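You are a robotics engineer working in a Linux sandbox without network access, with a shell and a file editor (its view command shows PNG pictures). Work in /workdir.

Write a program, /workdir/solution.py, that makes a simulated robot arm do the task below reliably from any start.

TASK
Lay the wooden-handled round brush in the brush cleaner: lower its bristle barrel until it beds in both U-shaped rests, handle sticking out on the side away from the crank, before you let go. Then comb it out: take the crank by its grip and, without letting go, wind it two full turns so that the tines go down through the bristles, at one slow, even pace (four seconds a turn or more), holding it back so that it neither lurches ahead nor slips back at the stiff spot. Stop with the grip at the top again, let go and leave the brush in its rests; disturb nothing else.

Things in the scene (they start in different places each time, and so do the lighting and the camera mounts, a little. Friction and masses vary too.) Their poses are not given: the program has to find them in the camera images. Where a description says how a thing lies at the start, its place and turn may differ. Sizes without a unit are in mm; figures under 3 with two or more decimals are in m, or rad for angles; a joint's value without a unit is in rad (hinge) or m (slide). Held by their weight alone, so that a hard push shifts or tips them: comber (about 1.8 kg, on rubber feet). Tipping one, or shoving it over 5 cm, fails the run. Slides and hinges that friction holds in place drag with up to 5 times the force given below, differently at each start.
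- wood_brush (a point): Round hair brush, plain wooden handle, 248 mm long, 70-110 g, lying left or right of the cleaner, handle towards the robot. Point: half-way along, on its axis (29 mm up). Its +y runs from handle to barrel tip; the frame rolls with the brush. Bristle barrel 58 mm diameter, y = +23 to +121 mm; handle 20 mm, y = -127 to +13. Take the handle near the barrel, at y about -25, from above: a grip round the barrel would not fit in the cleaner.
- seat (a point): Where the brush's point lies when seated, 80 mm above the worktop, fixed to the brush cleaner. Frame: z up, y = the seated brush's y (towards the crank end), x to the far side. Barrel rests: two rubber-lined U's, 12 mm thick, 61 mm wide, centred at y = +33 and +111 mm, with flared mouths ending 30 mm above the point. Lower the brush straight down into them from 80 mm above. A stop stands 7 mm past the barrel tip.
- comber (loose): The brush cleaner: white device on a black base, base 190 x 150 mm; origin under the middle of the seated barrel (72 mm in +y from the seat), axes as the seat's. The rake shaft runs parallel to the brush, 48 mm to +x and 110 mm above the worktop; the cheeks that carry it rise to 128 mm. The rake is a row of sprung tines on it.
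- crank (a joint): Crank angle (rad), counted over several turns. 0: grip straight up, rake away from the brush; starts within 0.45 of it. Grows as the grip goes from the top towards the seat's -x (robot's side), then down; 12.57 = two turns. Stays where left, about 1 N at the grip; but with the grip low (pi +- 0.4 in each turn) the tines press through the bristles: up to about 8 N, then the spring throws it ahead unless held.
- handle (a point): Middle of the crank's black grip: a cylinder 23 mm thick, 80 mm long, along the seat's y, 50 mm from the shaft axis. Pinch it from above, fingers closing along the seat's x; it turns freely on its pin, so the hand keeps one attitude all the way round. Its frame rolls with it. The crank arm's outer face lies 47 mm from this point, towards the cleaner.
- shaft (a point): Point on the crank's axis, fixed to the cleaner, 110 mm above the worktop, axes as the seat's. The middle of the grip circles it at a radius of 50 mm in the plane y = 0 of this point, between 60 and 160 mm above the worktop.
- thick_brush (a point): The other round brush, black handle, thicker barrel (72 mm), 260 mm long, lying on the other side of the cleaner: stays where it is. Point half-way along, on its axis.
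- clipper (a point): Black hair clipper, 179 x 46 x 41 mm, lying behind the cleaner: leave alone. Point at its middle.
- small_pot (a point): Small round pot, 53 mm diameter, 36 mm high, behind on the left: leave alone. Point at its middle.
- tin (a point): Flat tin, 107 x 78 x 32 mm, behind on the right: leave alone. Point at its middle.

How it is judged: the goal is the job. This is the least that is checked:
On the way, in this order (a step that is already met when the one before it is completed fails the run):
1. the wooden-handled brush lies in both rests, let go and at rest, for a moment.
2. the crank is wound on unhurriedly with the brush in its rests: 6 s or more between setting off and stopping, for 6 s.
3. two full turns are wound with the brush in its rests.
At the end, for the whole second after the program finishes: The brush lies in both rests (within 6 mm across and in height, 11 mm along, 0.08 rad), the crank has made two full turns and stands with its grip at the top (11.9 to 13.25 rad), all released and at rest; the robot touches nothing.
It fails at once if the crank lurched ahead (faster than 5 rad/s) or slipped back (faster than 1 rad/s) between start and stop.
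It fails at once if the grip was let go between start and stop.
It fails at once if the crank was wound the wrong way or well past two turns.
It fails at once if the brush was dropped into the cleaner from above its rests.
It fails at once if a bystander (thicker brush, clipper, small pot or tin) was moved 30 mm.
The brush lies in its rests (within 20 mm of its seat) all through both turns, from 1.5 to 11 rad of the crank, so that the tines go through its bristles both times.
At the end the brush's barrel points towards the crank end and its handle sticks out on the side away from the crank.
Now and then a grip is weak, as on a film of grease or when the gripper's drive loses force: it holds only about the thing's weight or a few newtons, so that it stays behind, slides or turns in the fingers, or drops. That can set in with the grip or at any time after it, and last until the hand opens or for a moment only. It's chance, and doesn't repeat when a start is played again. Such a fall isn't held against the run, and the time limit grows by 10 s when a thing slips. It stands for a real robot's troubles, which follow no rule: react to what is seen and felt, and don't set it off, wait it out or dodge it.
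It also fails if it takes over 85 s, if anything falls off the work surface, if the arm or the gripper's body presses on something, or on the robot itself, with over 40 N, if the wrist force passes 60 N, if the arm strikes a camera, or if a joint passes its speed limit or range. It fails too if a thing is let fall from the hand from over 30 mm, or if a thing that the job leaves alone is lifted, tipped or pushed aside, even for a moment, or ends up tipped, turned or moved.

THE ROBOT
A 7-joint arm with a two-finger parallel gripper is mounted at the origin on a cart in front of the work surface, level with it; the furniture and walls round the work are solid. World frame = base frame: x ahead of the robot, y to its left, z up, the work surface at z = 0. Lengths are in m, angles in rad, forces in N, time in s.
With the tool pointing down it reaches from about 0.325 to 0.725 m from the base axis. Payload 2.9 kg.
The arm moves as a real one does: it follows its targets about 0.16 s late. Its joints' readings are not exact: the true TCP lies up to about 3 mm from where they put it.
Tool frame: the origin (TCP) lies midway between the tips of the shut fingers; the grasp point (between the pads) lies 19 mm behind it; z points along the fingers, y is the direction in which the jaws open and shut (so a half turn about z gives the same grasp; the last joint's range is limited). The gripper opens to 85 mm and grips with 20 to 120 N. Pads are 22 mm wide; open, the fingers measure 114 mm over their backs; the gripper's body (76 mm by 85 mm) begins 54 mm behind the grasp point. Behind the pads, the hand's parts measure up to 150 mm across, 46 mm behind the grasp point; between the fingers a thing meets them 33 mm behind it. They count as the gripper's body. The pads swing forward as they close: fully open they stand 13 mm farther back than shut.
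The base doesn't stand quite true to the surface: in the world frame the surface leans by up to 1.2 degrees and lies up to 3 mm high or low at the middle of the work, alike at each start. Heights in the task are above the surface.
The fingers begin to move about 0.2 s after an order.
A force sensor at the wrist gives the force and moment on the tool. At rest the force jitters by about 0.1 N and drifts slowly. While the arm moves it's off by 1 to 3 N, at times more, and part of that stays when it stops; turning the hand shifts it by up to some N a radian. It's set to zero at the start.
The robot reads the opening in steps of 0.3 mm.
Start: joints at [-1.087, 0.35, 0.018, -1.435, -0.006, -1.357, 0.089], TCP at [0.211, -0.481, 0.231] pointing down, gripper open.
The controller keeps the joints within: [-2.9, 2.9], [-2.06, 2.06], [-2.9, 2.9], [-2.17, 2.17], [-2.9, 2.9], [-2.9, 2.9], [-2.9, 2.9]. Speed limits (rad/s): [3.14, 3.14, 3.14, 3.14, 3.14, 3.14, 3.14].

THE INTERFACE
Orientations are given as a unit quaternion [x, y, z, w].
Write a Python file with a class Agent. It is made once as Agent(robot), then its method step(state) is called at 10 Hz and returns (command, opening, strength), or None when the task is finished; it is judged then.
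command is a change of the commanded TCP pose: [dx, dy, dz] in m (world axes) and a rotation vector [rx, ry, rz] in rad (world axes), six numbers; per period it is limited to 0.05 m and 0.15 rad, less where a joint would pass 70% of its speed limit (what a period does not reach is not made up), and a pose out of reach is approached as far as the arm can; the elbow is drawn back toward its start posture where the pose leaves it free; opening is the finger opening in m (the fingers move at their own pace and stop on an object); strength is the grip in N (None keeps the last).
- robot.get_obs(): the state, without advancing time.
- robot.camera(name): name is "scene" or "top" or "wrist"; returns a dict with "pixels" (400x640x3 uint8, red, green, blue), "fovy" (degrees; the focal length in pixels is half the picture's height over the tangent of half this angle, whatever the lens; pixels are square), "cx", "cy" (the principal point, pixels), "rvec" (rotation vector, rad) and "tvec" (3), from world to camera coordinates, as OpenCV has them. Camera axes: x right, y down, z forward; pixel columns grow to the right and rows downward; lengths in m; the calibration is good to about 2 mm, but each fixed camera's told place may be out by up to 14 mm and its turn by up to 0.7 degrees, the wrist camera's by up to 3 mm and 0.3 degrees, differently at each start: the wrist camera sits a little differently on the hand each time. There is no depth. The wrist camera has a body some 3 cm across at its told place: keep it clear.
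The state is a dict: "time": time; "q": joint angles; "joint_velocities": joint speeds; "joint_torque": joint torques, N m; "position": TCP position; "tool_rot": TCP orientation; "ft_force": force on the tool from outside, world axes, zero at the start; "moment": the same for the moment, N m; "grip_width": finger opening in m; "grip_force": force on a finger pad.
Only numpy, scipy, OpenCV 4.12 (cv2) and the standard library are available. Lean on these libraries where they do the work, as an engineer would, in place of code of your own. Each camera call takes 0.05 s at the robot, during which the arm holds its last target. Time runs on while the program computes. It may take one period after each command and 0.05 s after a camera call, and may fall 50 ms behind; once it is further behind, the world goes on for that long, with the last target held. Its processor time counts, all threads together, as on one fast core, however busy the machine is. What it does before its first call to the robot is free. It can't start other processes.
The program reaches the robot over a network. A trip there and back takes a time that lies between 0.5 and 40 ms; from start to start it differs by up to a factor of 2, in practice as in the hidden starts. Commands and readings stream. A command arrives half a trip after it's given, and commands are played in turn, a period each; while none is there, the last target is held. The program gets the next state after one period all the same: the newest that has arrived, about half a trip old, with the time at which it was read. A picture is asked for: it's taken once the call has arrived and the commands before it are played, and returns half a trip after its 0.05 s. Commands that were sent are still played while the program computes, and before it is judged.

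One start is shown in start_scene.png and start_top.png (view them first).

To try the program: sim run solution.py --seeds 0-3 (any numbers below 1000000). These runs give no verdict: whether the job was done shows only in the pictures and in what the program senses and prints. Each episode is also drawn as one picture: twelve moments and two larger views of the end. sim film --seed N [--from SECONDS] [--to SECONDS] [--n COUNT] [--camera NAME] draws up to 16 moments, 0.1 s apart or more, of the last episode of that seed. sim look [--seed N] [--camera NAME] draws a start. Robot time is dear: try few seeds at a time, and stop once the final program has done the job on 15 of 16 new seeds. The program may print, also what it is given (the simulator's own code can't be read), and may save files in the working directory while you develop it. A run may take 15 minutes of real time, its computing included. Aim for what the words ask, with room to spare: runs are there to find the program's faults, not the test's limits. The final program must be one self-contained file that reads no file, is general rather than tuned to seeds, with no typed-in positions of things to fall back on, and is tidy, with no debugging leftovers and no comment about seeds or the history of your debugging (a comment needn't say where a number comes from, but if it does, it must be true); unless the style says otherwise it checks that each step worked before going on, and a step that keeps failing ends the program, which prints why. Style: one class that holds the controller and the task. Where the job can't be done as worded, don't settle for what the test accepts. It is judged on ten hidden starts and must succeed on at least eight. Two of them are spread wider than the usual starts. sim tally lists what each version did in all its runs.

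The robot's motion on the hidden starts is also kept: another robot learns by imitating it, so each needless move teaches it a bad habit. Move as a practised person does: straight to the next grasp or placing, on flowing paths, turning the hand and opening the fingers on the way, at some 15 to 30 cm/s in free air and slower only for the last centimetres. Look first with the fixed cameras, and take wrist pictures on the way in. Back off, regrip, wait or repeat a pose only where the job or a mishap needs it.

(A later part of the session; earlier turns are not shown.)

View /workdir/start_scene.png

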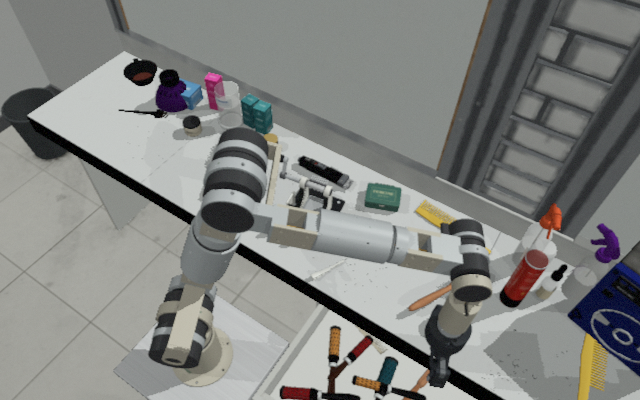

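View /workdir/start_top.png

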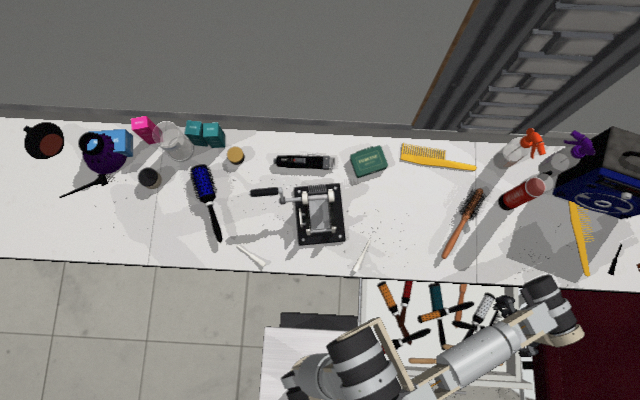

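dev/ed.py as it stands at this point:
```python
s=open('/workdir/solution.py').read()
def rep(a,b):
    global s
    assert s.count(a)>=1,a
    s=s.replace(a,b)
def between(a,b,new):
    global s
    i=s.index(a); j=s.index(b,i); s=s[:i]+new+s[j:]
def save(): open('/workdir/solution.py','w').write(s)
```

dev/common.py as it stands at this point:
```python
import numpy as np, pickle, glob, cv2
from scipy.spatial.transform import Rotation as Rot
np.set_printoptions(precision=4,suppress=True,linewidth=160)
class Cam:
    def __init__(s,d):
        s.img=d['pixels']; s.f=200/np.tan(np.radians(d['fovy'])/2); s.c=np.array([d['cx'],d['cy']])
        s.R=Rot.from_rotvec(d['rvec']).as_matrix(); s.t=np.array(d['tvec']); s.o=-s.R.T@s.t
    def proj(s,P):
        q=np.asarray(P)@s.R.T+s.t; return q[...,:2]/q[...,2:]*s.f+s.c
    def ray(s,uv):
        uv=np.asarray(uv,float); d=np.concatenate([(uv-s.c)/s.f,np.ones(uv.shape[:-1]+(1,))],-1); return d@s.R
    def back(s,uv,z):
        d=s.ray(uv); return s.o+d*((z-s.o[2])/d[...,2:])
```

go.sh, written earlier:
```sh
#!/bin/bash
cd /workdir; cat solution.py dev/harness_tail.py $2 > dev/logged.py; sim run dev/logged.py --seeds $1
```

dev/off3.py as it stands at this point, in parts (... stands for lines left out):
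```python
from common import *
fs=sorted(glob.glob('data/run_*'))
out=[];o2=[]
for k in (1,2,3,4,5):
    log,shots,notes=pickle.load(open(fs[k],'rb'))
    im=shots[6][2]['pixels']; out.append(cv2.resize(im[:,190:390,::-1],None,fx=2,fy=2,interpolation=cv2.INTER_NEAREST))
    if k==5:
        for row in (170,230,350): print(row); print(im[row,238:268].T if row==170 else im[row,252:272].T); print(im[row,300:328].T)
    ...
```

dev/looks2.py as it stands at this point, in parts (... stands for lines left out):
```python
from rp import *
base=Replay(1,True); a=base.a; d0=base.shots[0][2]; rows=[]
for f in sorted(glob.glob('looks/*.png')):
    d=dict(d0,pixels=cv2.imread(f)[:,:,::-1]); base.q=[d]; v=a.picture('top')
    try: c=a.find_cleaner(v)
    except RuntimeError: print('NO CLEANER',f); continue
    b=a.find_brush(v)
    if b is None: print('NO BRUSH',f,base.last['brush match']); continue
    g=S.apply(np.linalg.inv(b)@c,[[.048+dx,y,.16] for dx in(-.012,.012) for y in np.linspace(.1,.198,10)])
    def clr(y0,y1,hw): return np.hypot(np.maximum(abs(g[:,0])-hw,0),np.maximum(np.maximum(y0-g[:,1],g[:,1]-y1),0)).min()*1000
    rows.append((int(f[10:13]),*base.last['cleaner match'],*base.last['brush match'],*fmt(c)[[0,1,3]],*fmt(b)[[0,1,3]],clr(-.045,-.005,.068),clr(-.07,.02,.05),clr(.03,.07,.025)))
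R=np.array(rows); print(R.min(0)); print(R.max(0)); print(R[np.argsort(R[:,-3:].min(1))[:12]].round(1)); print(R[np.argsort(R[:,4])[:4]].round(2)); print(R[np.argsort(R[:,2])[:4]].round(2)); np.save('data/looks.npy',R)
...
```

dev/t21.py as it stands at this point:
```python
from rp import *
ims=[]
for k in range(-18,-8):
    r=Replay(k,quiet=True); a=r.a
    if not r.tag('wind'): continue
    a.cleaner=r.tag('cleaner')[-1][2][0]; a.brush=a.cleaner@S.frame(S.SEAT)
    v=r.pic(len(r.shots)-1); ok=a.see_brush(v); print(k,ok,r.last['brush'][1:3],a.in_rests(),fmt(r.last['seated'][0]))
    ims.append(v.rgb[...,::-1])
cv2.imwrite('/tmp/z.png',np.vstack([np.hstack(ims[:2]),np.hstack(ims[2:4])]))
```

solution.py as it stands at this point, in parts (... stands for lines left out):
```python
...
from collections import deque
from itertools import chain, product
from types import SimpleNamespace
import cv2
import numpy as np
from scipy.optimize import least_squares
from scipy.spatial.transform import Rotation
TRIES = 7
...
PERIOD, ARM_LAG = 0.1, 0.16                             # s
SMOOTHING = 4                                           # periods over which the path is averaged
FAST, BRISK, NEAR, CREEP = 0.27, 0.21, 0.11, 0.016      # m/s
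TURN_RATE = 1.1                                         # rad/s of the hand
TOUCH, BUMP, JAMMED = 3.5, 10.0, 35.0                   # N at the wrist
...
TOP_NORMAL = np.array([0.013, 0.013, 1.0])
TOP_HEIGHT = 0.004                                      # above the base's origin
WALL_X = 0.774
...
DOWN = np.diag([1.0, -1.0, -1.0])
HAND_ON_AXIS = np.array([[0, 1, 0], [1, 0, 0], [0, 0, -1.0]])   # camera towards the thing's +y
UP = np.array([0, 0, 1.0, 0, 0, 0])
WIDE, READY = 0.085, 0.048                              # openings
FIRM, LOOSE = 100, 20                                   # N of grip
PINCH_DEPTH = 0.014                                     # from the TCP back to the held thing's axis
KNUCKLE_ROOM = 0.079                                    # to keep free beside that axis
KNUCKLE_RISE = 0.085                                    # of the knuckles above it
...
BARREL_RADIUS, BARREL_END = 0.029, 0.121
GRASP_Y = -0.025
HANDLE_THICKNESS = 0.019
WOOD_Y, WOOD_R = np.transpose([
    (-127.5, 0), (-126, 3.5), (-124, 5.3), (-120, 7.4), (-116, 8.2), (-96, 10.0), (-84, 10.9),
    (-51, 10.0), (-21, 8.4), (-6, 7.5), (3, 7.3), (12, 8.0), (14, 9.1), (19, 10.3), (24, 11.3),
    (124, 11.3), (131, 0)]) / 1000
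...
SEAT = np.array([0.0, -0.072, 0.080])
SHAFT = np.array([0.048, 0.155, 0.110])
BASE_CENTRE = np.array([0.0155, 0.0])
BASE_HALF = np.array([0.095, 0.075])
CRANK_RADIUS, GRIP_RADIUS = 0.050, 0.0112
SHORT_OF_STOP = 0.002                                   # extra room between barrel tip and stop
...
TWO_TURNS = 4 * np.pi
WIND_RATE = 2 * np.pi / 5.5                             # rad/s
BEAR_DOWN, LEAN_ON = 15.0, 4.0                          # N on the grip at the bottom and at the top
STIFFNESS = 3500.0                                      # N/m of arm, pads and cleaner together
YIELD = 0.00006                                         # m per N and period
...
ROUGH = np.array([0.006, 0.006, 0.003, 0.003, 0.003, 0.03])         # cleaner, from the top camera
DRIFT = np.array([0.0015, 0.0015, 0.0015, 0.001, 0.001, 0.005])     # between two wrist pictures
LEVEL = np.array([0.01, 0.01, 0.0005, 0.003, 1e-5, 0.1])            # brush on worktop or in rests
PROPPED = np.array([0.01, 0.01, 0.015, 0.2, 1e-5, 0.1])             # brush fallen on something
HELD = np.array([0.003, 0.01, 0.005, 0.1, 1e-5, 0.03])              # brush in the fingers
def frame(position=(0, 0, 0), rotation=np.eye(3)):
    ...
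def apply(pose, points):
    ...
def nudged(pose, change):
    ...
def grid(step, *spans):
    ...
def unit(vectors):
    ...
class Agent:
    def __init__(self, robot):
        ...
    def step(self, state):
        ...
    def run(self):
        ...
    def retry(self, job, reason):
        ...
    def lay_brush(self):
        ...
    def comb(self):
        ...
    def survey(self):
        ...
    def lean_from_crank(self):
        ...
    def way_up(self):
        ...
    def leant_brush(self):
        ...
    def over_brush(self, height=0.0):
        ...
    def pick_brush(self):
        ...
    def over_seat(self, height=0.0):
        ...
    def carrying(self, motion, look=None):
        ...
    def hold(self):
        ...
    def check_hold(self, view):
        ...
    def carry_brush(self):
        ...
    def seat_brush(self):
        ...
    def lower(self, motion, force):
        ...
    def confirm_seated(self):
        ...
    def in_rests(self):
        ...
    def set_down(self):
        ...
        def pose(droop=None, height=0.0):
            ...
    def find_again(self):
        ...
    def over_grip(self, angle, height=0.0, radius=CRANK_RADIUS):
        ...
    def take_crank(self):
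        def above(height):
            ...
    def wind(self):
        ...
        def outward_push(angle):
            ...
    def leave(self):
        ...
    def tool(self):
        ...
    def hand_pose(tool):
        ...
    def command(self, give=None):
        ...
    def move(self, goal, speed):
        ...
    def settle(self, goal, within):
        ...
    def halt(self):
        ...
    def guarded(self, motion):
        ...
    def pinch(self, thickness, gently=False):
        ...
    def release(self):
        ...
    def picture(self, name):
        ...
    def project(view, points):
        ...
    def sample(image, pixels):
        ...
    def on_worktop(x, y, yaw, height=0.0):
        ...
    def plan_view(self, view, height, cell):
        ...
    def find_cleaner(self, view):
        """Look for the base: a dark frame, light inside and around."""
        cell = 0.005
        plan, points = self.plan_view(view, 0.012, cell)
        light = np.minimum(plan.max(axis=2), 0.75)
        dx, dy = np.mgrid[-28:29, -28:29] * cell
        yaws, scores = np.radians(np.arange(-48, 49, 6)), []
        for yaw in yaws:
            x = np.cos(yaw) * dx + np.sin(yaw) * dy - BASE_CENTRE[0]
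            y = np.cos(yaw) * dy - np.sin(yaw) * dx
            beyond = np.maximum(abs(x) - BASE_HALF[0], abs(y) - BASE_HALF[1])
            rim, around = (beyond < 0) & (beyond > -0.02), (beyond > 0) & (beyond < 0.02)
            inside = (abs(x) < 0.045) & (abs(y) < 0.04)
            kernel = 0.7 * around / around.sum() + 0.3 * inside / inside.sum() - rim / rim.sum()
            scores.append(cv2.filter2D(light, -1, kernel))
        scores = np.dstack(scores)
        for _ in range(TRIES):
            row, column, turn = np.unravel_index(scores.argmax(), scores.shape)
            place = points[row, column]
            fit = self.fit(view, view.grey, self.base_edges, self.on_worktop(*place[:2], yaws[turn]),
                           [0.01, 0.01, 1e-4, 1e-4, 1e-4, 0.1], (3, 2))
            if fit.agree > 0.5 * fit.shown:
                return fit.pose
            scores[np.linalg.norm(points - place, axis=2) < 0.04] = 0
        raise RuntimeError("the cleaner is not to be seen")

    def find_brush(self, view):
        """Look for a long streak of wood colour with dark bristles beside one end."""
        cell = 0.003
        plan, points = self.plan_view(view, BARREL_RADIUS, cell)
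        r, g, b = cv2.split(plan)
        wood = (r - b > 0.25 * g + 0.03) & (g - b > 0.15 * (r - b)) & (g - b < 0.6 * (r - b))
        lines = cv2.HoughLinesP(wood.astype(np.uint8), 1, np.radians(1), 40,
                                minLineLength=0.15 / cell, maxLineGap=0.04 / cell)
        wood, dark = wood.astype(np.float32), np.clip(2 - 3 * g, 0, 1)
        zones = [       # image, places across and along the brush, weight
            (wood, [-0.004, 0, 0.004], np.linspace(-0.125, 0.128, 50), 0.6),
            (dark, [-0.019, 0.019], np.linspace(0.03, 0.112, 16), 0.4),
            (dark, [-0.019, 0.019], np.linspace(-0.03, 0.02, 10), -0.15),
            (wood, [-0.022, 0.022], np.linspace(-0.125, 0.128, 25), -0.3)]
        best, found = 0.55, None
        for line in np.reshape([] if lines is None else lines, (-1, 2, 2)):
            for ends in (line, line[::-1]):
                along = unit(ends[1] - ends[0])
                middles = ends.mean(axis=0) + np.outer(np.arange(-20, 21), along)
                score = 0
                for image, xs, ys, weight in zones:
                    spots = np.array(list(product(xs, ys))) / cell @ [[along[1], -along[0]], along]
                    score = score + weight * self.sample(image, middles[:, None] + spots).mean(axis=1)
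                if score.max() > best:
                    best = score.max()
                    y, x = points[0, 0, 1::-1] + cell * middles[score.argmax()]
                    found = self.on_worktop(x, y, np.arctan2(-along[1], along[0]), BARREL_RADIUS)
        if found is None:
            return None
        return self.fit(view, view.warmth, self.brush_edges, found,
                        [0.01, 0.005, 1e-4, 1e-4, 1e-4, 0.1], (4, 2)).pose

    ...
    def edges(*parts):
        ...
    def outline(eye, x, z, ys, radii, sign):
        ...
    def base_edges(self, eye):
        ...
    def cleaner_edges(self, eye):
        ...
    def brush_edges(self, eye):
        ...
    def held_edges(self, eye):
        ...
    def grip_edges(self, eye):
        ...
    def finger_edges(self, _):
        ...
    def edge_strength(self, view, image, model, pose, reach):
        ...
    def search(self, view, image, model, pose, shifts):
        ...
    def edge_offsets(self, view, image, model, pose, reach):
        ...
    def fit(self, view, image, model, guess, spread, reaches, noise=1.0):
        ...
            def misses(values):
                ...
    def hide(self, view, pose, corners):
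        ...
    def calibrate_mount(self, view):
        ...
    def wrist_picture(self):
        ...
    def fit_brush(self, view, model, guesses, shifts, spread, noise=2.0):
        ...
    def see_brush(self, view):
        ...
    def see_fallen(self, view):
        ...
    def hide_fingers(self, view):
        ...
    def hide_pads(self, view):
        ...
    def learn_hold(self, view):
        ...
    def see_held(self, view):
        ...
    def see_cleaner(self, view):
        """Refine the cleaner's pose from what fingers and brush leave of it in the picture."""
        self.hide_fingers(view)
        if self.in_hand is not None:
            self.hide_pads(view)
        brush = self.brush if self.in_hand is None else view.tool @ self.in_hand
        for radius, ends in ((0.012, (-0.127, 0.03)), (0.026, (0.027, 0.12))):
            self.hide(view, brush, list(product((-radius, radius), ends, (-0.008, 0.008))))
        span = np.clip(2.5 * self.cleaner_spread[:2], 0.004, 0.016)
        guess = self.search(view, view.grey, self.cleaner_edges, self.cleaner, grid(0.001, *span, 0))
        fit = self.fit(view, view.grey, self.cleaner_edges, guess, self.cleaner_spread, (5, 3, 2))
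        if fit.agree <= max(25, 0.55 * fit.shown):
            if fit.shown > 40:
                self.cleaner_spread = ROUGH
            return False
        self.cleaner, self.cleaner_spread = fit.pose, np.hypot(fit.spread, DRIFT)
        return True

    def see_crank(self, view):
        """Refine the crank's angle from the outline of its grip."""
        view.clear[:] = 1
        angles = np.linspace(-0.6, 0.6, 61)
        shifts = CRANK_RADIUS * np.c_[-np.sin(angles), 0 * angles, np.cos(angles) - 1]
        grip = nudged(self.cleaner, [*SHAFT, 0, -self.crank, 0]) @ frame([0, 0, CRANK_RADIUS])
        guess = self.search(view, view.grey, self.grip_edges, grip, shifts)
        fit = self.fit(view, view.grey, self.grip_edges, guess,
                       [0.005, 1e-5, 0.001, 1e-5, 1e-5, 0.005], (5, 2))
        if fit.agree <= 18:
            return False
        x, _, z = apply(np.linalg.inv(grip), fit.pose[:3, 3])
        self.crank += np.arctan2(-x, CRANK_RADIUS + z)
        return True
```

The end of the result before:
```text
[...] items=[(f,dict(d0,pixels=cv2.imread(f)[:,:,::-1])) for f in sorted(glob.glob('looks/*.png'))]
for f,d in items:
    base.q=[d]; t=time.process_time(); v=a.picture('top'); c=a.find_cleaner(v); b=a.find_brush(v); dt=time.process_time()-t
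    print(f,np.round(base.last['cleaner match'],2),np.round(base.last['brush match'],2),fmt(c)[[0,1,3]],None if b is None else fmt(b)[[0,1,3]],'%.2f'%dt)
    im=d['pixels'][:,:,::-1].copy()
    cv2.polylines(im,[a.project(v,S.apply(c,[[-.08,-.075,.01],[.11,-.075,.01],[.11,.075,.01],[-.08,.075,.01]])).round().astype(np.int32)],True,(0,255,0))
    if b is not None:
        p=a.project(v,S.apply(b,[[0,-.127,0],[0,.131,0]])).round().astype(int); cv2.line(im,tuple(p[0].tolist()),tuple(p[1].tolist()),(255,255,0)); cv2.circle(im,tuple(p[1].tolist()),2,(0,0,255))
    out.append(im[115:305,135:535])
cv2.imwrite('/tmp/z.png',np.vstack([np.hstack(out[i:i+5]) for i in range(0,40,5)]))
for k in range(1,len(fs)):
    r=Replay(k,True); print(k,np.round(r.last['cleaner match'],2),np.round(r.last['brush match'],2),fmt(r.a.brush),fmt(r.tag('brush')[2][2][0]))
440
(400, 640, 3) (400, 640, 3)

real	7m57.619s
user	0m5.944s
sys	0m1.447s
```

```bash
cd /workdir/dev; cat > e26.py <<'E'
from ed import *
between('''        scores = np.dstack(scores)
''','    def find_brush','''        scores, fits = np.dstack(scores), []
        for _ in range(6):
            row, column, turn = np.unravel_index(scores.argmax(), scores.shape)
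            place = points[row, column]
            fits.append(self.fit(view, view.grey, self.base_edges, self.on_worktop(*place[:2], yaws[turn]),
                                 [0.01, 0.01, 1e-4, 1e-4, 1e-4, 0.1], (4, 3, 2)))
            scores[np.linalg.norm(points - place, axis=2) < 0.03] = 0
        best = max(fits, key=lambda fit: fit.agree)
        if best.agree < best.shown / 2:
            raise RuntimeError("the cleaner is not to be seen")
        return best.pose

''')
rep('"""Look for the base: a dark frame, light inside and around."""','"""Look for dark frames, light inside and around; the one with the base\'s edges is it."""')
save()
E
python3 e26.py; cat > looks3.py <<'E'
from common import *
import sys,time; sys.path.insert(0,'..'); import solution as S
fs=sorted(glob.glob('data/run_*')); shots=pickle.load(open(fs[1],'rb'))[1]
class R:
    def get_obs(s): return shots[0][3]
    def camera(s,n): return s.d
class A(S.Agent):
    def fit(s,*a,**k):
        f=super().fit(*a,**k); s.fits.append(f); return f
r=R(); a=A(r); rows=[]; ims={}
items=[(int(f[10:-4]),dict(shots[0][2],pixels=cv2.imread(f)[:,:,::-1])) for f in sorted(glob.glob('looks/*.png'))]
items+=[(-k,pickle.load(open(fs[k],'rb'))[1][0][2]) for k in range(1,len(fs))]
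for n,d in items:
    r.d=d; v=a.picture('top'); a.fits=[]; t=time.process_time()
    try: c=a.find_cleaner(v)
    except RuntimeError: print('NO CLEANER',n); continue
    dt=time.process_time()-t
    ag=[f.agree for f in a.fits]; other=max([f.agree for f in a.fits if np.linalg.norm(f.pose[:3,3]-c[:3,3])>.012]+[0])
    b=a.find_brush(v)
    if b is None: print('NO BRUSH',n); continue
    rows.append((n,max(ag),other,np.argmax(ag),a.fits[-1].agree,dt*1000))
    im=d['pixels'][:,:,::-1].copy()
    cv2.polylines(im,[a.project(v,S.apply(c,[[-.08,-.075,.01],[.11,-.075,.01],[.11,.075,.01],[-.08,.075,.01]])).round().astype(np.int32)],True,(0,255,0))
    p=a.project(v,S.apply(b,[[0,-.127,0],[0,.131,0]])).round().astype(int); cv2.line(im,tuple(p[0].tolist()),tuple(p[1].tolist()),(255,255,0)); cv2.circle(im,tuple(p[1].tolist()),2,(0,0,255))
    cv2.putText(im,str(n),(140,130),0,.5,(0,255,255)); ims[n]=im[115:305,135:535]
T=np.array(rows).astype(int); print(np.percentile(T,[0,1,5,50,95,100],axis=0)); w=T[np.argsort(T[:,1]-T[:,2])[:15]]; print(w); w2=T[np.argsort(T[:,4])[:10]]; print(w2); print(T[T[:,3]>0])
out=[ims[n] for n in np.r_[w[:,0],w2[:,0]]]
cv2.imwrite('/tmp/z.png',np.vstack([np.hstack(out[i:i+5]) for i in range(0,25,5)]))
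E
python3 looks3.py
```

View /tmp/z.png

```text
[[ -32.     68.     23.      0.    113.    108.  ]
 [ -27.29   86.71   28.13    0.    121.42  110.  ]
 [  -8.45   95.     34.      0.    133.    113.  ]
 [ 303.5   102.     44.      0.    160.5   120.  ]
 [ 575.45  103.     60.      0.    170.    130.  ]
 [2009.    103.     76.      1.    172.    179.  ]]
[[556 103  76   0 168 112]
 [201  68  40   0 151 123]
 [488 103  75   0 171 115]
 [487  95  66   0 171 116]
 [279  76  46   0 158 121]
 [204  87  57   0 170 131]
 [100  95  62   0 129 128]
 [287  91  58   0 158 122]
 [187  99  65   0 169 124]
 [110 103  67   0 165 119]
 [481  96  60   0 170 120]
 [497 101  65   0 168 124]
 [224 102  66   0 150 118]
 [121  84  48   0 149 118]
 [518 103  65   0 170 114]]
[[449 102  36   0 113 119]
 [491  97  36   0 116 121]
 [262 102  26   0 117 123]
 [419  98  41   0 120 126]
 [474 101  42   0 120 117]
 [332 102  34   0 122 111]
 [318 103  38   0 122 117]
 [275 103  43   0 123 123]
 [489  89  44   0 126 122]
 [197 102  34   0 126 124]]
[[2006  102   58    1  143  128]
 [ -32  102   58    1  145  119]]
```

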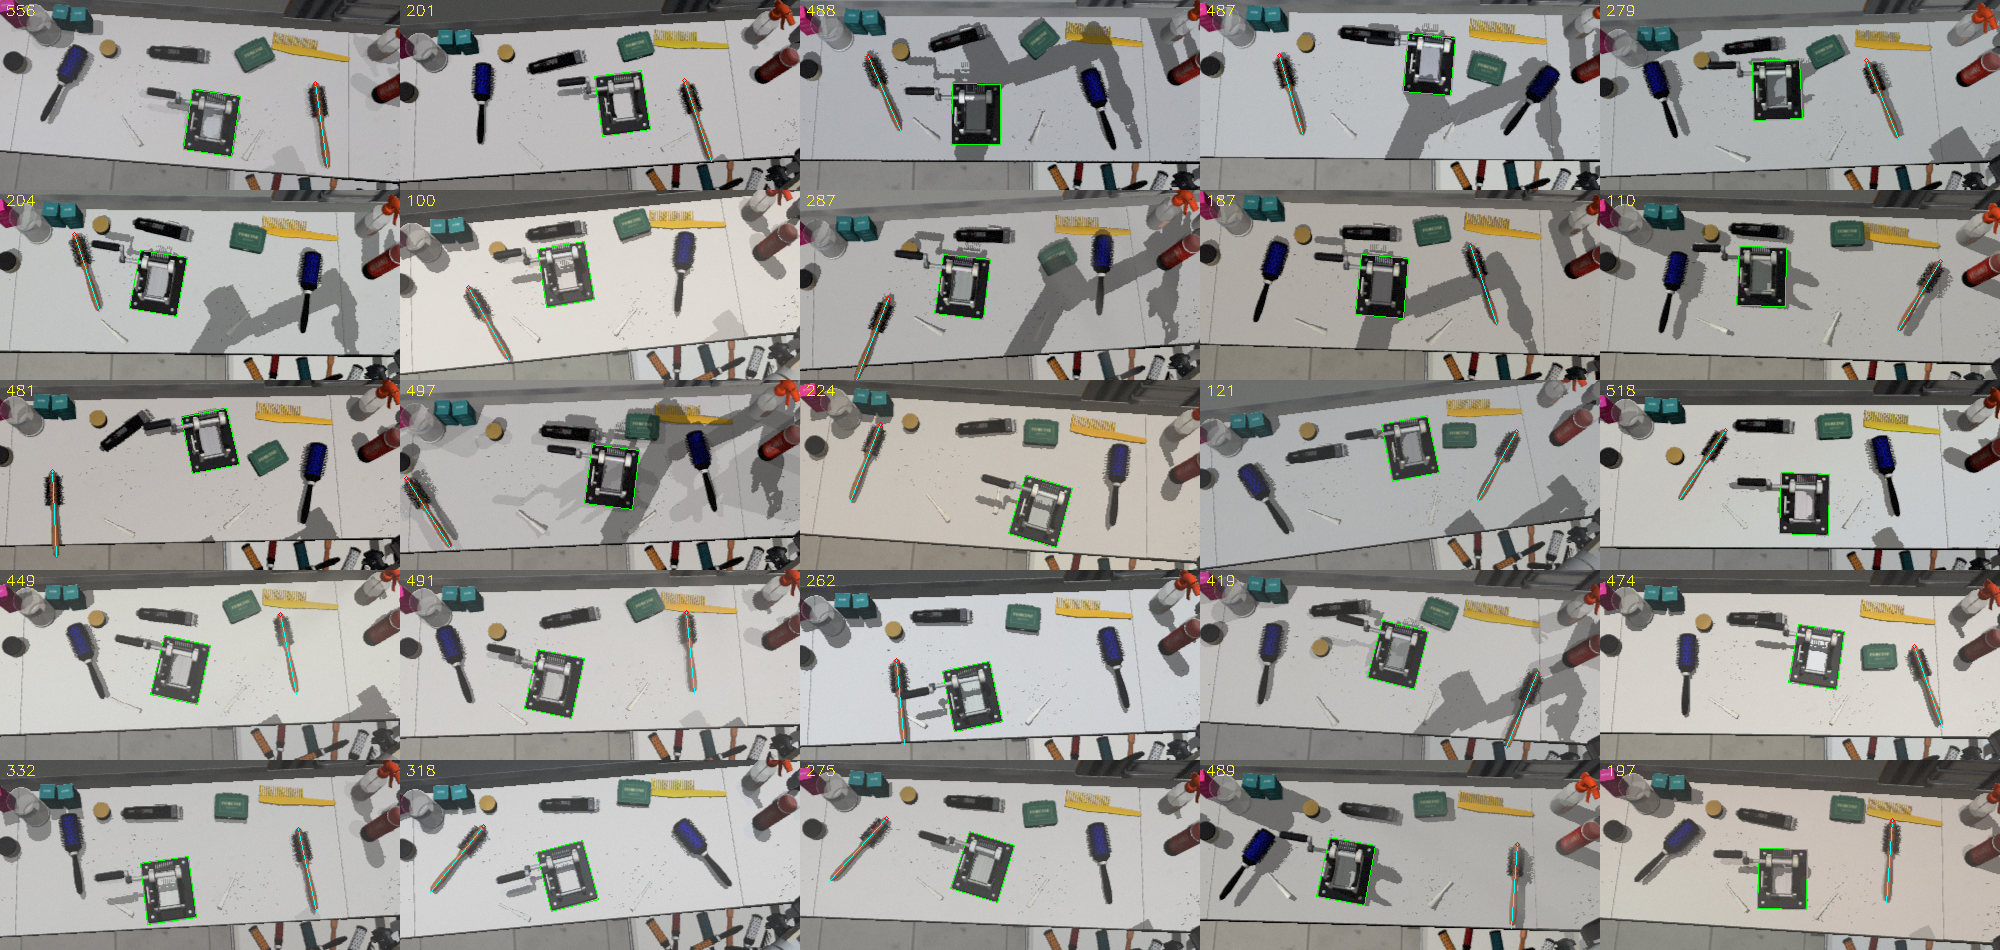

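```bash
cd /workdir; python3 - <<'E'
s=open('solution.py').read()
a='''            place = points[row, column]
            fits.append(self.fit(view, view.grey, self.base_edges, self.on_worktop(*place[:2], yaws[turn]),
'''
b='''            place = points[row, column]
            guess = self.on_worktop(*place[:2], yaws[turn])
            fits.append(self.fit(view, view.grey, self.base_edges, guess,
'''
assert a in s; open('solution.py','w').write(s.replace(a,b))
E
sim run solution.py --seeds 2006,3000-3004 | grep -v 'drawn\|printed:'
```

```text
seed 2006: ran (28.51 s, 0.15 s of it while the program computed)
  peaks (forces smoothed over 0.04 s; joint_speed as a share of its limit): {'wrist_N': 15.53, 'joint_speed': 0.38}
    Done: the brush lies in its rests and the crank stands at 12.54 rad
seed 3000: ran (25.43 s, 0.17 s of it while the program computed)
  peaks (forces smoothed over 0.04 s; joint_speed as a share of its limit): {'wrist_N': 17.08, 'joint_speed': 0.35}
    Done: the brush lies in its rests and the crank stands at 12.54 rad
seed 3001: ran (28.97 s, 0.17 s of it while the program computed)
  peaks (forces smoothed over 0.04 s; joint_speed as a share of its limit): {'wrist_N': 17.77, 'joint_speed': 0.57}
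    Done: the brush lies in its rests and the crank stands at 12.52 rad
seed 3002: ran (28.39 s, 0.17 s of it while the program computed)
  peaks (forces smoothed over 0.04 s; joint_speed as a share of its limit): {'wrist_N': 15.74, 'joint_speed': 0.54}
    Done: the brush lies in its rests and the crank stands at 12.52 rad
seed 3003: ran (25.52 s, 0.1 s of it while the program computed)
  peaks (forces smoothed over 0.04 s; joint_speed as a share of its limit): {'wrist_N': 15.87, 'joint_speed': 0.23}
    Done: the brush lies in its rests and the crank stands at 12.55 rad
seed 3004: ran (29.82 s, 0.11 s of it while the program computed)
  peaks (forces smoothed over 0.04 s; joint_speed as a share of its limit): {'wrist_N': 15.89, 'joint_speed': 0.53}
    9.6 s: the rests are not to be seen
    Done: the brush lies in its rests and the crank stands at 12.57 rad
6 run
```

```bash
cd /workdir/dev; cat > inj5.py <<'E'

_Logged = Agent
class Agent(_Logged):
    def comb(s):
        _pk.dump((s._log, s._shots, s._notes), open('/workdir/dev/data/run_%d.pkl' % _tm.time_ns(), 'wb')); raise RuntimeError('stop')
        yield
E
./go.sh 3004 dev/inj5.py; python3 show.py -1 n | grep -v base_ | cut -c1-110; python3 show.py -1 p 6 18
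```

View /tmp/z.png

```text
seed 3004: ran (14.65 s, 0.17 s of it while the program computed)
  peaks (forces smoothed over 0.04 s; joint_speed as a share of its limit): {'wrist_N': 7.51, 'joint_speed': 0.53}
  printed:
    9.6 s: the rests are not to be seen
    Giving up at 13.2 s: stop
seed 3004 drawn, picture: /workdir/pics/film_57_3004.png
1 run
0.0 brush_edges [489.  372.7  21.8 -93.1  -0.8  -0.7] 145 172
0.0 finger_edges [ 211.3 -481.4  227.1  -66.6    0.2 -179.6] 30 40
3.52 brush_edges [488.6 371.9  21.7 -93.6  -0.8  -0.7] 55 137
3.98 brush_edges [481.8 368.9  22.  -93.9  -0.8  -0.7] 133 141
4.44 brush_edges [480.6 367.2  21.6 -94.   -0.8  -0.6] 129 139
5.71 brush_edges [479.4 368.   21.7 -93.9  -0.8  -0.6] 60 72
6.27 held_edges [481.2 369.   76.4 -94.3  -0.7  -0.8] 62 62
6.27 cleaner_edges [583.6 -46.5  -3.2   5.2   0.8  -0.7] 0 0
7.03 held_edges [498.2 328.9 218.2 -82.5   0.1  -0.8] 58 61
7.03 cleaner_edges [583.6 -46.5  -3.2   5.2   0.8  -0.7] 0 0
7.59 held_edges [534.8 207.1 224.6 -57.1   0.1  -1. ] 58 60
7.59 cleaner_edges [602.8 -35.3  -1.2   6.    0.8  -0.7] 57 76
8.16 held_edges [566.6  84.3 230.4 -30.7   0.3  -0.1] 59 60
8.16 cleaner_edges [598.3 -39.5  -4.    5.5   0.9  -0.6] 27 120
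9.22 held_edges [ 614.2 -107.9  203.4    5.9    0.2   -1.8] 58 59
9.22 cleaner_edges [600.1 -45.6  -5.9   4.8   0.9  -0.7] 31 58
9.58 held_edges [ 612.7 -107.7  165.2    6.3    0.7   -1.2] 59 60
9.58 cleaner_edges [600.5 -42.7  -5.5   4.5   0.9  -0.7] 32 74
10.14 held_edges [ 611.5 -106.9  172.1    6.2    1.1   -1. ] 58 60
10.14 cleaner_edges [599.9 -34.8  -3.2   4.9   0.8  -0.5] 39 59
10.51 held_edges [ 613.7 -107.4  169.     5.9    0.2   -1.3] 60 60
10.51 cleaner_edges [599.6 -34.1  -4.9   4.7   0.9  -0.3] 41 57
10.87 held_edges [ 608.9 -107.5  132.6    5.2    0.7   -0.7] 58 62
10.87 cleaner_edges [599.5 -34.3  -5.7   4.6   0.9  -0.1] 46 71
13.23 cleaner_edges [599.3 -28.2  -4.7   4.7   0.9  -0.1] 57 120
13.23 brush_edges [ 606.1 -104.2   74.4    4.8    0.9   -0.1] 143 165
```

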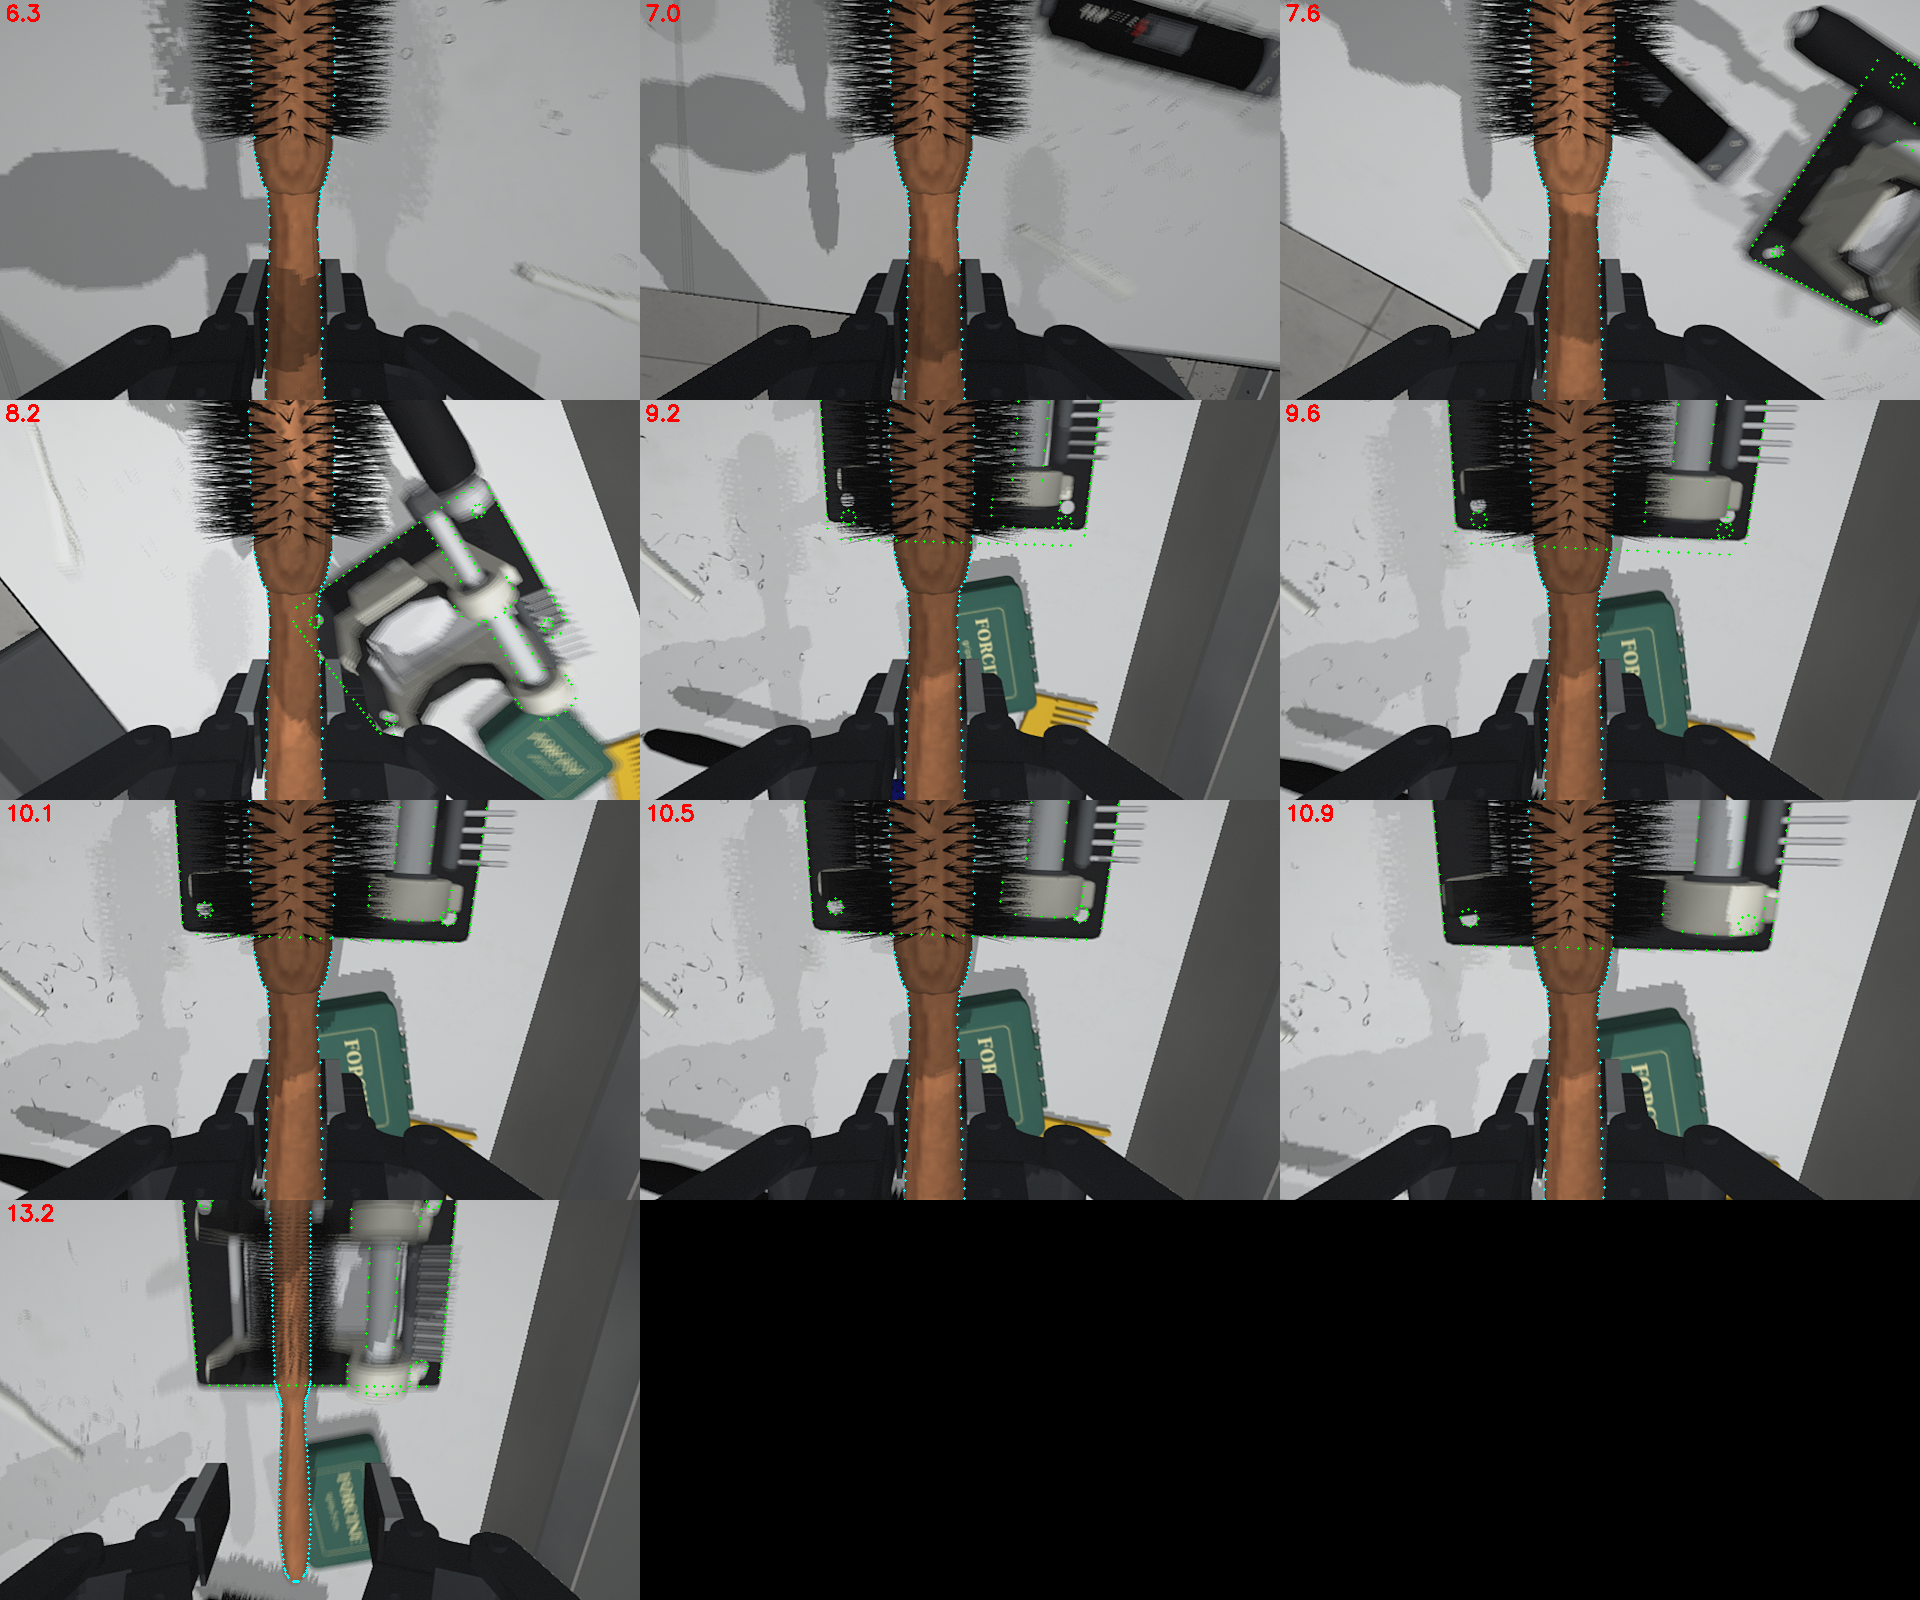

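```bash
cd /workdir/dev; cp ../solution.py v20.py; cat > e27.py <<'E'
from ed import *
between('''        guess = self.search(view, view.grey, self.cleaner_edges''','    def see_crank','''        guess = self.cleaner
        for _ in range(2):              # the search only shifts: it may need the first fit's yaw
            guess = self.search(view, view.grey, self.cleaner_edges, guess, grid(0.001, *span, 0))
            fit = self.fit(view, view.grey, self.cleaner_edges, guess, self.cleaner_spread, (5, 3, 2))
            if fit.agree > max(25, 0.55 * fit.shown):
                self.cleaner, self.cleaner_spread = fit.pose, np.hypot(fit.spread, DRIFT)
                return True
            if fit.shown <= 40:
                return False
            guess = frame(self.cleaner[:3, 3], fit.pose[:3, :3])
        self.cleaner_spread = ROUGH
        return False

''')
save()
E
python3 e27.py; cat > t27.py <<'E'
from common import *
import sys,time; sys.path.insert(0,'..'); import solution as S, v20
fs=sorted(glob.glob('data/run_*')); fmt=lambda v:np.r_[v[:3,3]*1000,Rot.from_matrix(v[:3,:3]).as_euler('ZYX',degrees=True)[0]].round(1)
for k in range(-14,0):
  log,shots,notes=pickle.load(open(fs[k],'rb'))
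  cl=[n for n in notes if n[1]=='cleaner_edges']
  if len(cl)<3: continue
  for M in (v20,S):
    class R:
        def get_obs(s): return shots[0][3]
        def camera(s,n): return s.q.pop(0)
    r=R(); a=M.Agent(r); r.q=[shots[0][2],shots[1][2]]; a.survey(); a.cleaner=cl[0][2][0]; out=''; P=[]
    for n in cl:
        i=n[3]; a.state=shots[i][3]; r.q=[shots[i][2]]; v=a.wrist_picture()
        h=[m for m in notes if m[3]==i and m[1]=='held_edges']
        a.in_hand=np.linalg.inv(v.tool)@h[-1][2][0] if h else None; a.brush=a.cleaner@M.frame(M.SEAT)
        ok=a.see_cleaner(v); out+='+' if ok else '.'; P.append(fmt(a.cleaner))
    print(k,out,P[-1])
    if k==-1: print(np.array(P))
E
python3 t27.py
```

```text
-13 ........... [581.8 -75.1  -2.9 -10.7]
-13 ........... [581.8 -75.1  -2.9 -10.7]
-12 ...+.....++ [550.2  -6.7  -4.  -15.6]
-12 ...+.....++ [550.2  -6.7  -4.  -15.6]
-11 ..++++++++. [613.3 102.2  -6.9   2. ]
-11 ..++++++++. [613.3 102.2  -6.9   2. ]
-10 ............. [581.8 -75.   -2.9 -10.7]
-10 ............. [581.8 -75.   -2.9 -10.7]
-9 ...++++++++++ [590.4 -65.2  -3.7 -14.9]
-9 ...++++++++++ [590.4 -65.2  -3.7 -14.9]
-8 ...++++++++++ [435.9 125.8  -3.2  -8.8]
-8 ...++++++++++ [435.9 125.8  -3.2  -8.8]
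-7 .......++++++++.+ [598.2 -69.4  -3.9  -3.4]
-7 .......++++++++.+ [598.2 -69.4  -3.9  -3.4]
-6 ..+++++++++ [498.6 -91.7  -3.5  -6.6]
-6 ..+++++++++ [498.6 -91.7  -3.5  -6.6]
-5 ..++++++ [525.6 -81.   -4.  -16. ]
-5 ..++++++ [525.6 -81.   -4.  -16. ]
-4 .+.+++++++++ [498.9 -91.6  -3.3  -6.6]
-4 .+.+++++++++ [498.9 -91.6  -3.3  -6.6]
-2 ..+...+++. [599.6 -34.2  -5.7   4.5]
-2 ..+.+++++. [599.6 -34.2  -5.6   4.5]
-1 ..+...+++. [599.6 -34.2  -5.7   4.5]
[[583.6 -46.5  -3.2   5.2]
 [583.6 -46.5  -3.2   5.2]
 [602.7 -35.3  -1.4   6. ]
 [602.7 -35.3  -1.4   6. ]
 [602.7 -35.3  -1.4   6. ]
 [602.7 -35.3  -1.4   6. ]
 [599.9 -34.8  -3.1   4.9]
 [599.6 -34.1  -4.9   4.7]
 [599.6 -34.2  -5.7   4.5]
 [599.6 -34.2  -5.7   4.5]]
-1 ..+.+++++. [599.6 -34.2  -5.6   4.5]
[[583.6 -46.5  -3.2   5.2]
 [583.6 -46.5  -3.2   5.2]
 [602.7 -35.3  -1.4   6. ]
 [602.7 -35.3  -1.4   6. ]
 [599.2 -33.9  -6.1   4.7]
 [599.8 -34.3  -5.4   4.7]
 [599.9 -34.4  -3.3   4.8]
 [599.6 -33.9  -4.7   4.6]
 [599.6 -34.2  -5.6   4.5]
 [599.6 -34.2  -5.6   4.5]]
```

```bash
cd /workdir; sim run solution.py --seeds 4000-4007 | grep -v 'drawn\|printed:'
```

```text
seed 4000: ran (29.25 s, 0.1 s of it while the program computed)
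  peaks (forces smoothed over 0.04 s; joint_speed as a share of its limit): {'wrist_N': 17.17, 'joint_speed': 0.56}
    Done: the brush lies in its rests and the crank stands at 12.56 rad
seed 4001: ran (29.08 s, 0.11 s of it while the program computed)
  peaks (forces smoothed over 0.04 s; joint_speed as a share of its limit): {'wrist_N': 16.81, 'joint_speed': 0.5}
    Done: the brush lies in its rests and the crank stands at 12.56 rad
seed 4002: ran (25.3 s, 0.11 s of it while the program computed)
  peaks (forces smoothed over 0.04 s; joint_speed as a share of its limit): {'wrist_N': 15.48, 'joint_speed': 0.3}
    Done: the brush lies in its rests and the crank stands at 12.56 rad
seed 4003: ran (25.29 s, 0.11 s of it while the program computed)
  peaks (forces smoothed over 0.04 s; joint_speed as a share of its limit): {'wrist_N': 15.26, 'joint_speed': 0.23}
    Done: the brush lies in its rests and the crank stands at 12.57 rad
seed 4004: ran (28.87 s, 0.1 s of it while the program computed)
  peaks (forces smoothed over 0.04 s; joint_speed as a share of its limit): {'wrist_N': 16.46, 'joint_speed': 0.44}
    Done: the brush lies in its rests and the crank stands at 12.52 rad
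seed 4005: ran (28.28 s, 0.1 s of it while the program computed)
  peaks (forces smoothed over 0.04 s; joint_speed as a share of its limit): {'wrist_N': 17.65, 'joint_speed': 0.6}
    Done: the brush lies in its rests and the crank stands at 12.59 rad
seed 4006: ran (27.88 s, 0.11 s of it while the program computed)
  peaks (forces smoothed over 0.04 s; joint_speed as a share of its limit): {'wrist_N': 16.51, 'joint_speed': 0.47}
    Done: the brush lies in its rests and the crank stands at 12.56 rad
seed 4007: ran (25.67 s, 0.11 s of it while the program computed)
  peaks (forces smoothed over 0.04 s; joint_speed as a share of its limit): {'wrist_N': 17.18, 'joint_speed': 0.4}
    Done: the brush lies in its rests and the crank stands at 12.56 rad
8 run
```

```bash
cd /workdir; sim run solution.py --seeds 4008-4015 | grep -v 'drawn\|printed:'; sim tally | tail -1; python3 - <<'E'
import cv2,glob,numpy as np
ims=[]
for s in range(4000,4016):
    im=cv2.imread(sorted(glob.glob('/workdir/pics/film_*_%d.png'%s))[-1]); e=im[675:]
    t=np.hstack([cv2.resize(e[:,:600],(300,225),interpolation=cv2.INTER_AREA),e[105:330,740:1070]]); cv2.putText(t,str(s),(5,30),0,.7,(0,0,255),2); ims.append(t)
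ims+=[0*ims[0]]*2
cv2.imwrite('/tmp/z.png',np.vstack([np.hstack(ims[i:i+3]) for i in range(0,18,3)]))
E
```

View /tmp/z.png

```text
seed 4008: ran (28.72 s, 0.12 s of it while the program computed)
  peaks (forces smoothed over 0.04 s; joint_speed as a share of its limit): {'wrist_N': 16.02, 'joint_speed': 0.41}
    Done: the brush lies in its rests and the crank stands at 12.58 rad
seed 4009: ran (26.09 s, 0.13 s of it while the program computed)
  peaks (forces smoothed over 0.04 s; joint_speed as a share of its limit): {'wrist_N': 16.02, 'joint_speed': 0.4}
    Done: the brush lies in its rests and the crank stands at 12.54 rad
seed 4010: ran (29.36 s, 0.12 s of it while the program computed)
  peaks (forces smoothed over 0.04 s; joint_speed as a share of its limit): {'wrist_N': 16.76, 'joint_speed': 0.53}
    Done: the brush lies in its rests and the crank stands at 12.51 rad
seed 4011: ran (28.51 s, 0.05 s of it while the program computed)
  peaks (forces smoothed over 0.04 s; joint_speed as a share of its limit): {'wrist_N': 15.41, 'joint_speed': 0.43}
    Done: the brush lies in its rests and the crank stands at 12.57 rad
seed 4012: ran (29.72 s, 0.21 s of it while the program computed)
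  peaks (forces smoothed over 0.04 s; joint_speed as a share of its limit): {'wrist_N': 17.93, 'joint_speed': 0.47}
    Done: the brush lies in its rests and the crank stands at 12.55 rad
seed 4013: ran (26.04 s, 0.12 s of it while the program computed)
  peaks (forces smoothed over 0.04 s; joint_speed as a share of its limit): {'wrist_N': 17.55, 'joint_speed': 0.32}
    Done: the brush lies in its rests and the crank stands at 12.53 rad
seed 4014: ran (26.07 s, 0.09 s of it while the program computed)
  peaks (forces smoothed over 0.04 s; joint_speed as a share of its limit): {'wrist_N': 16.03, 'joint_speed': 0.34}
    Done: the brush lies in its rests and the crank stands at 12.60 rad
seed 4015: ran (25.21 s, 0.1 s of it while the program computed)
  peaks (forces smoothed over 0.04 s; joint_speed as a share of its limit): {'wrist_N': 16.5, 'joint_speed': 0.3}
    Done: the brush lies in its rests and the crank stands at 12.54 rad
8 run
version 23, solution.py as it stands: 16 runs, on seeds 4000-4015; peak wrist force 18 N, highest fall 0 mm, largest shift of a thing to be left alone 0 mm
```

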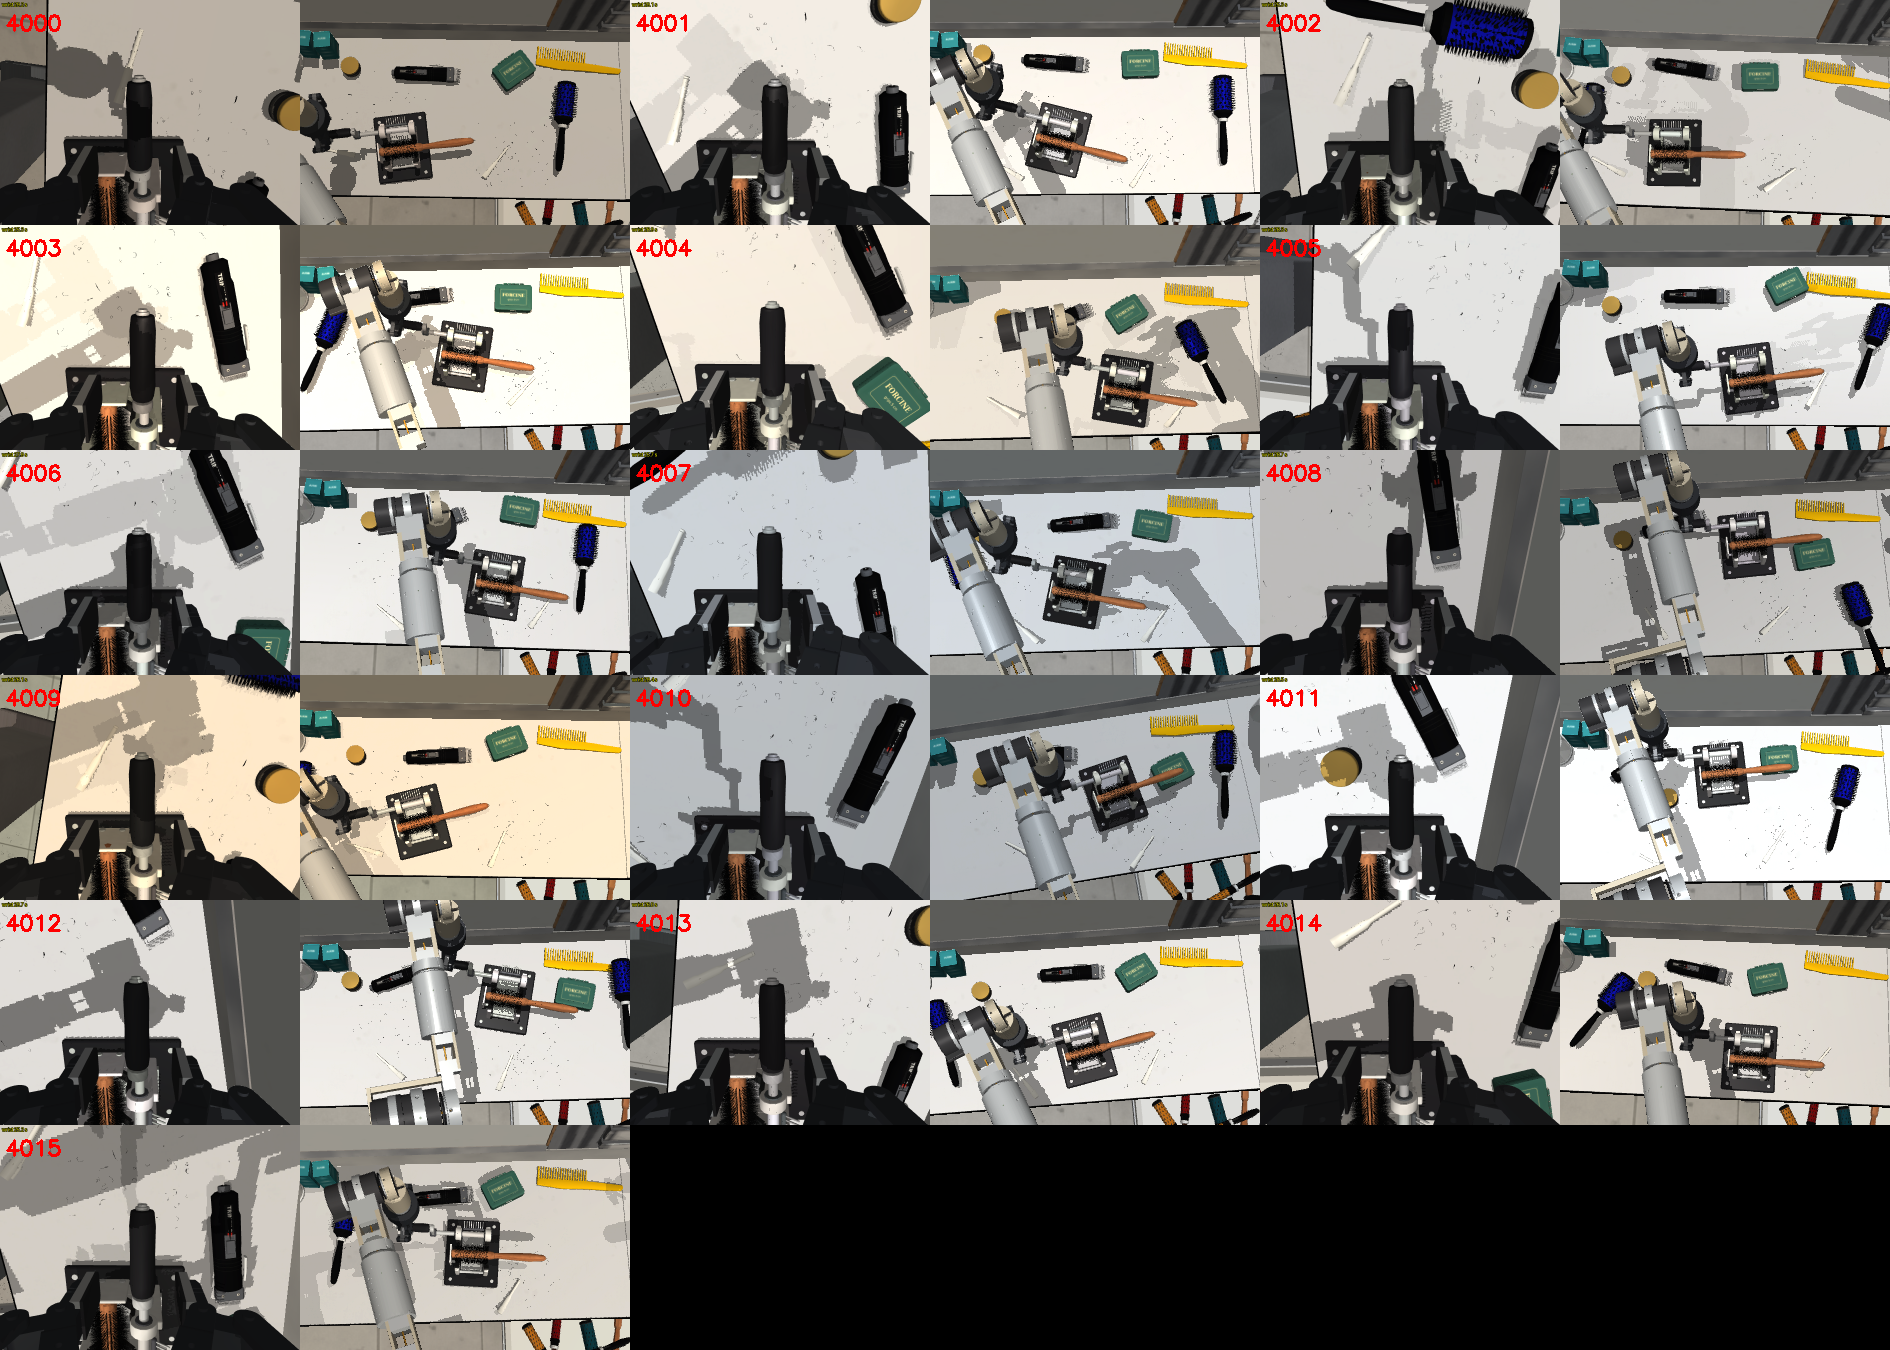

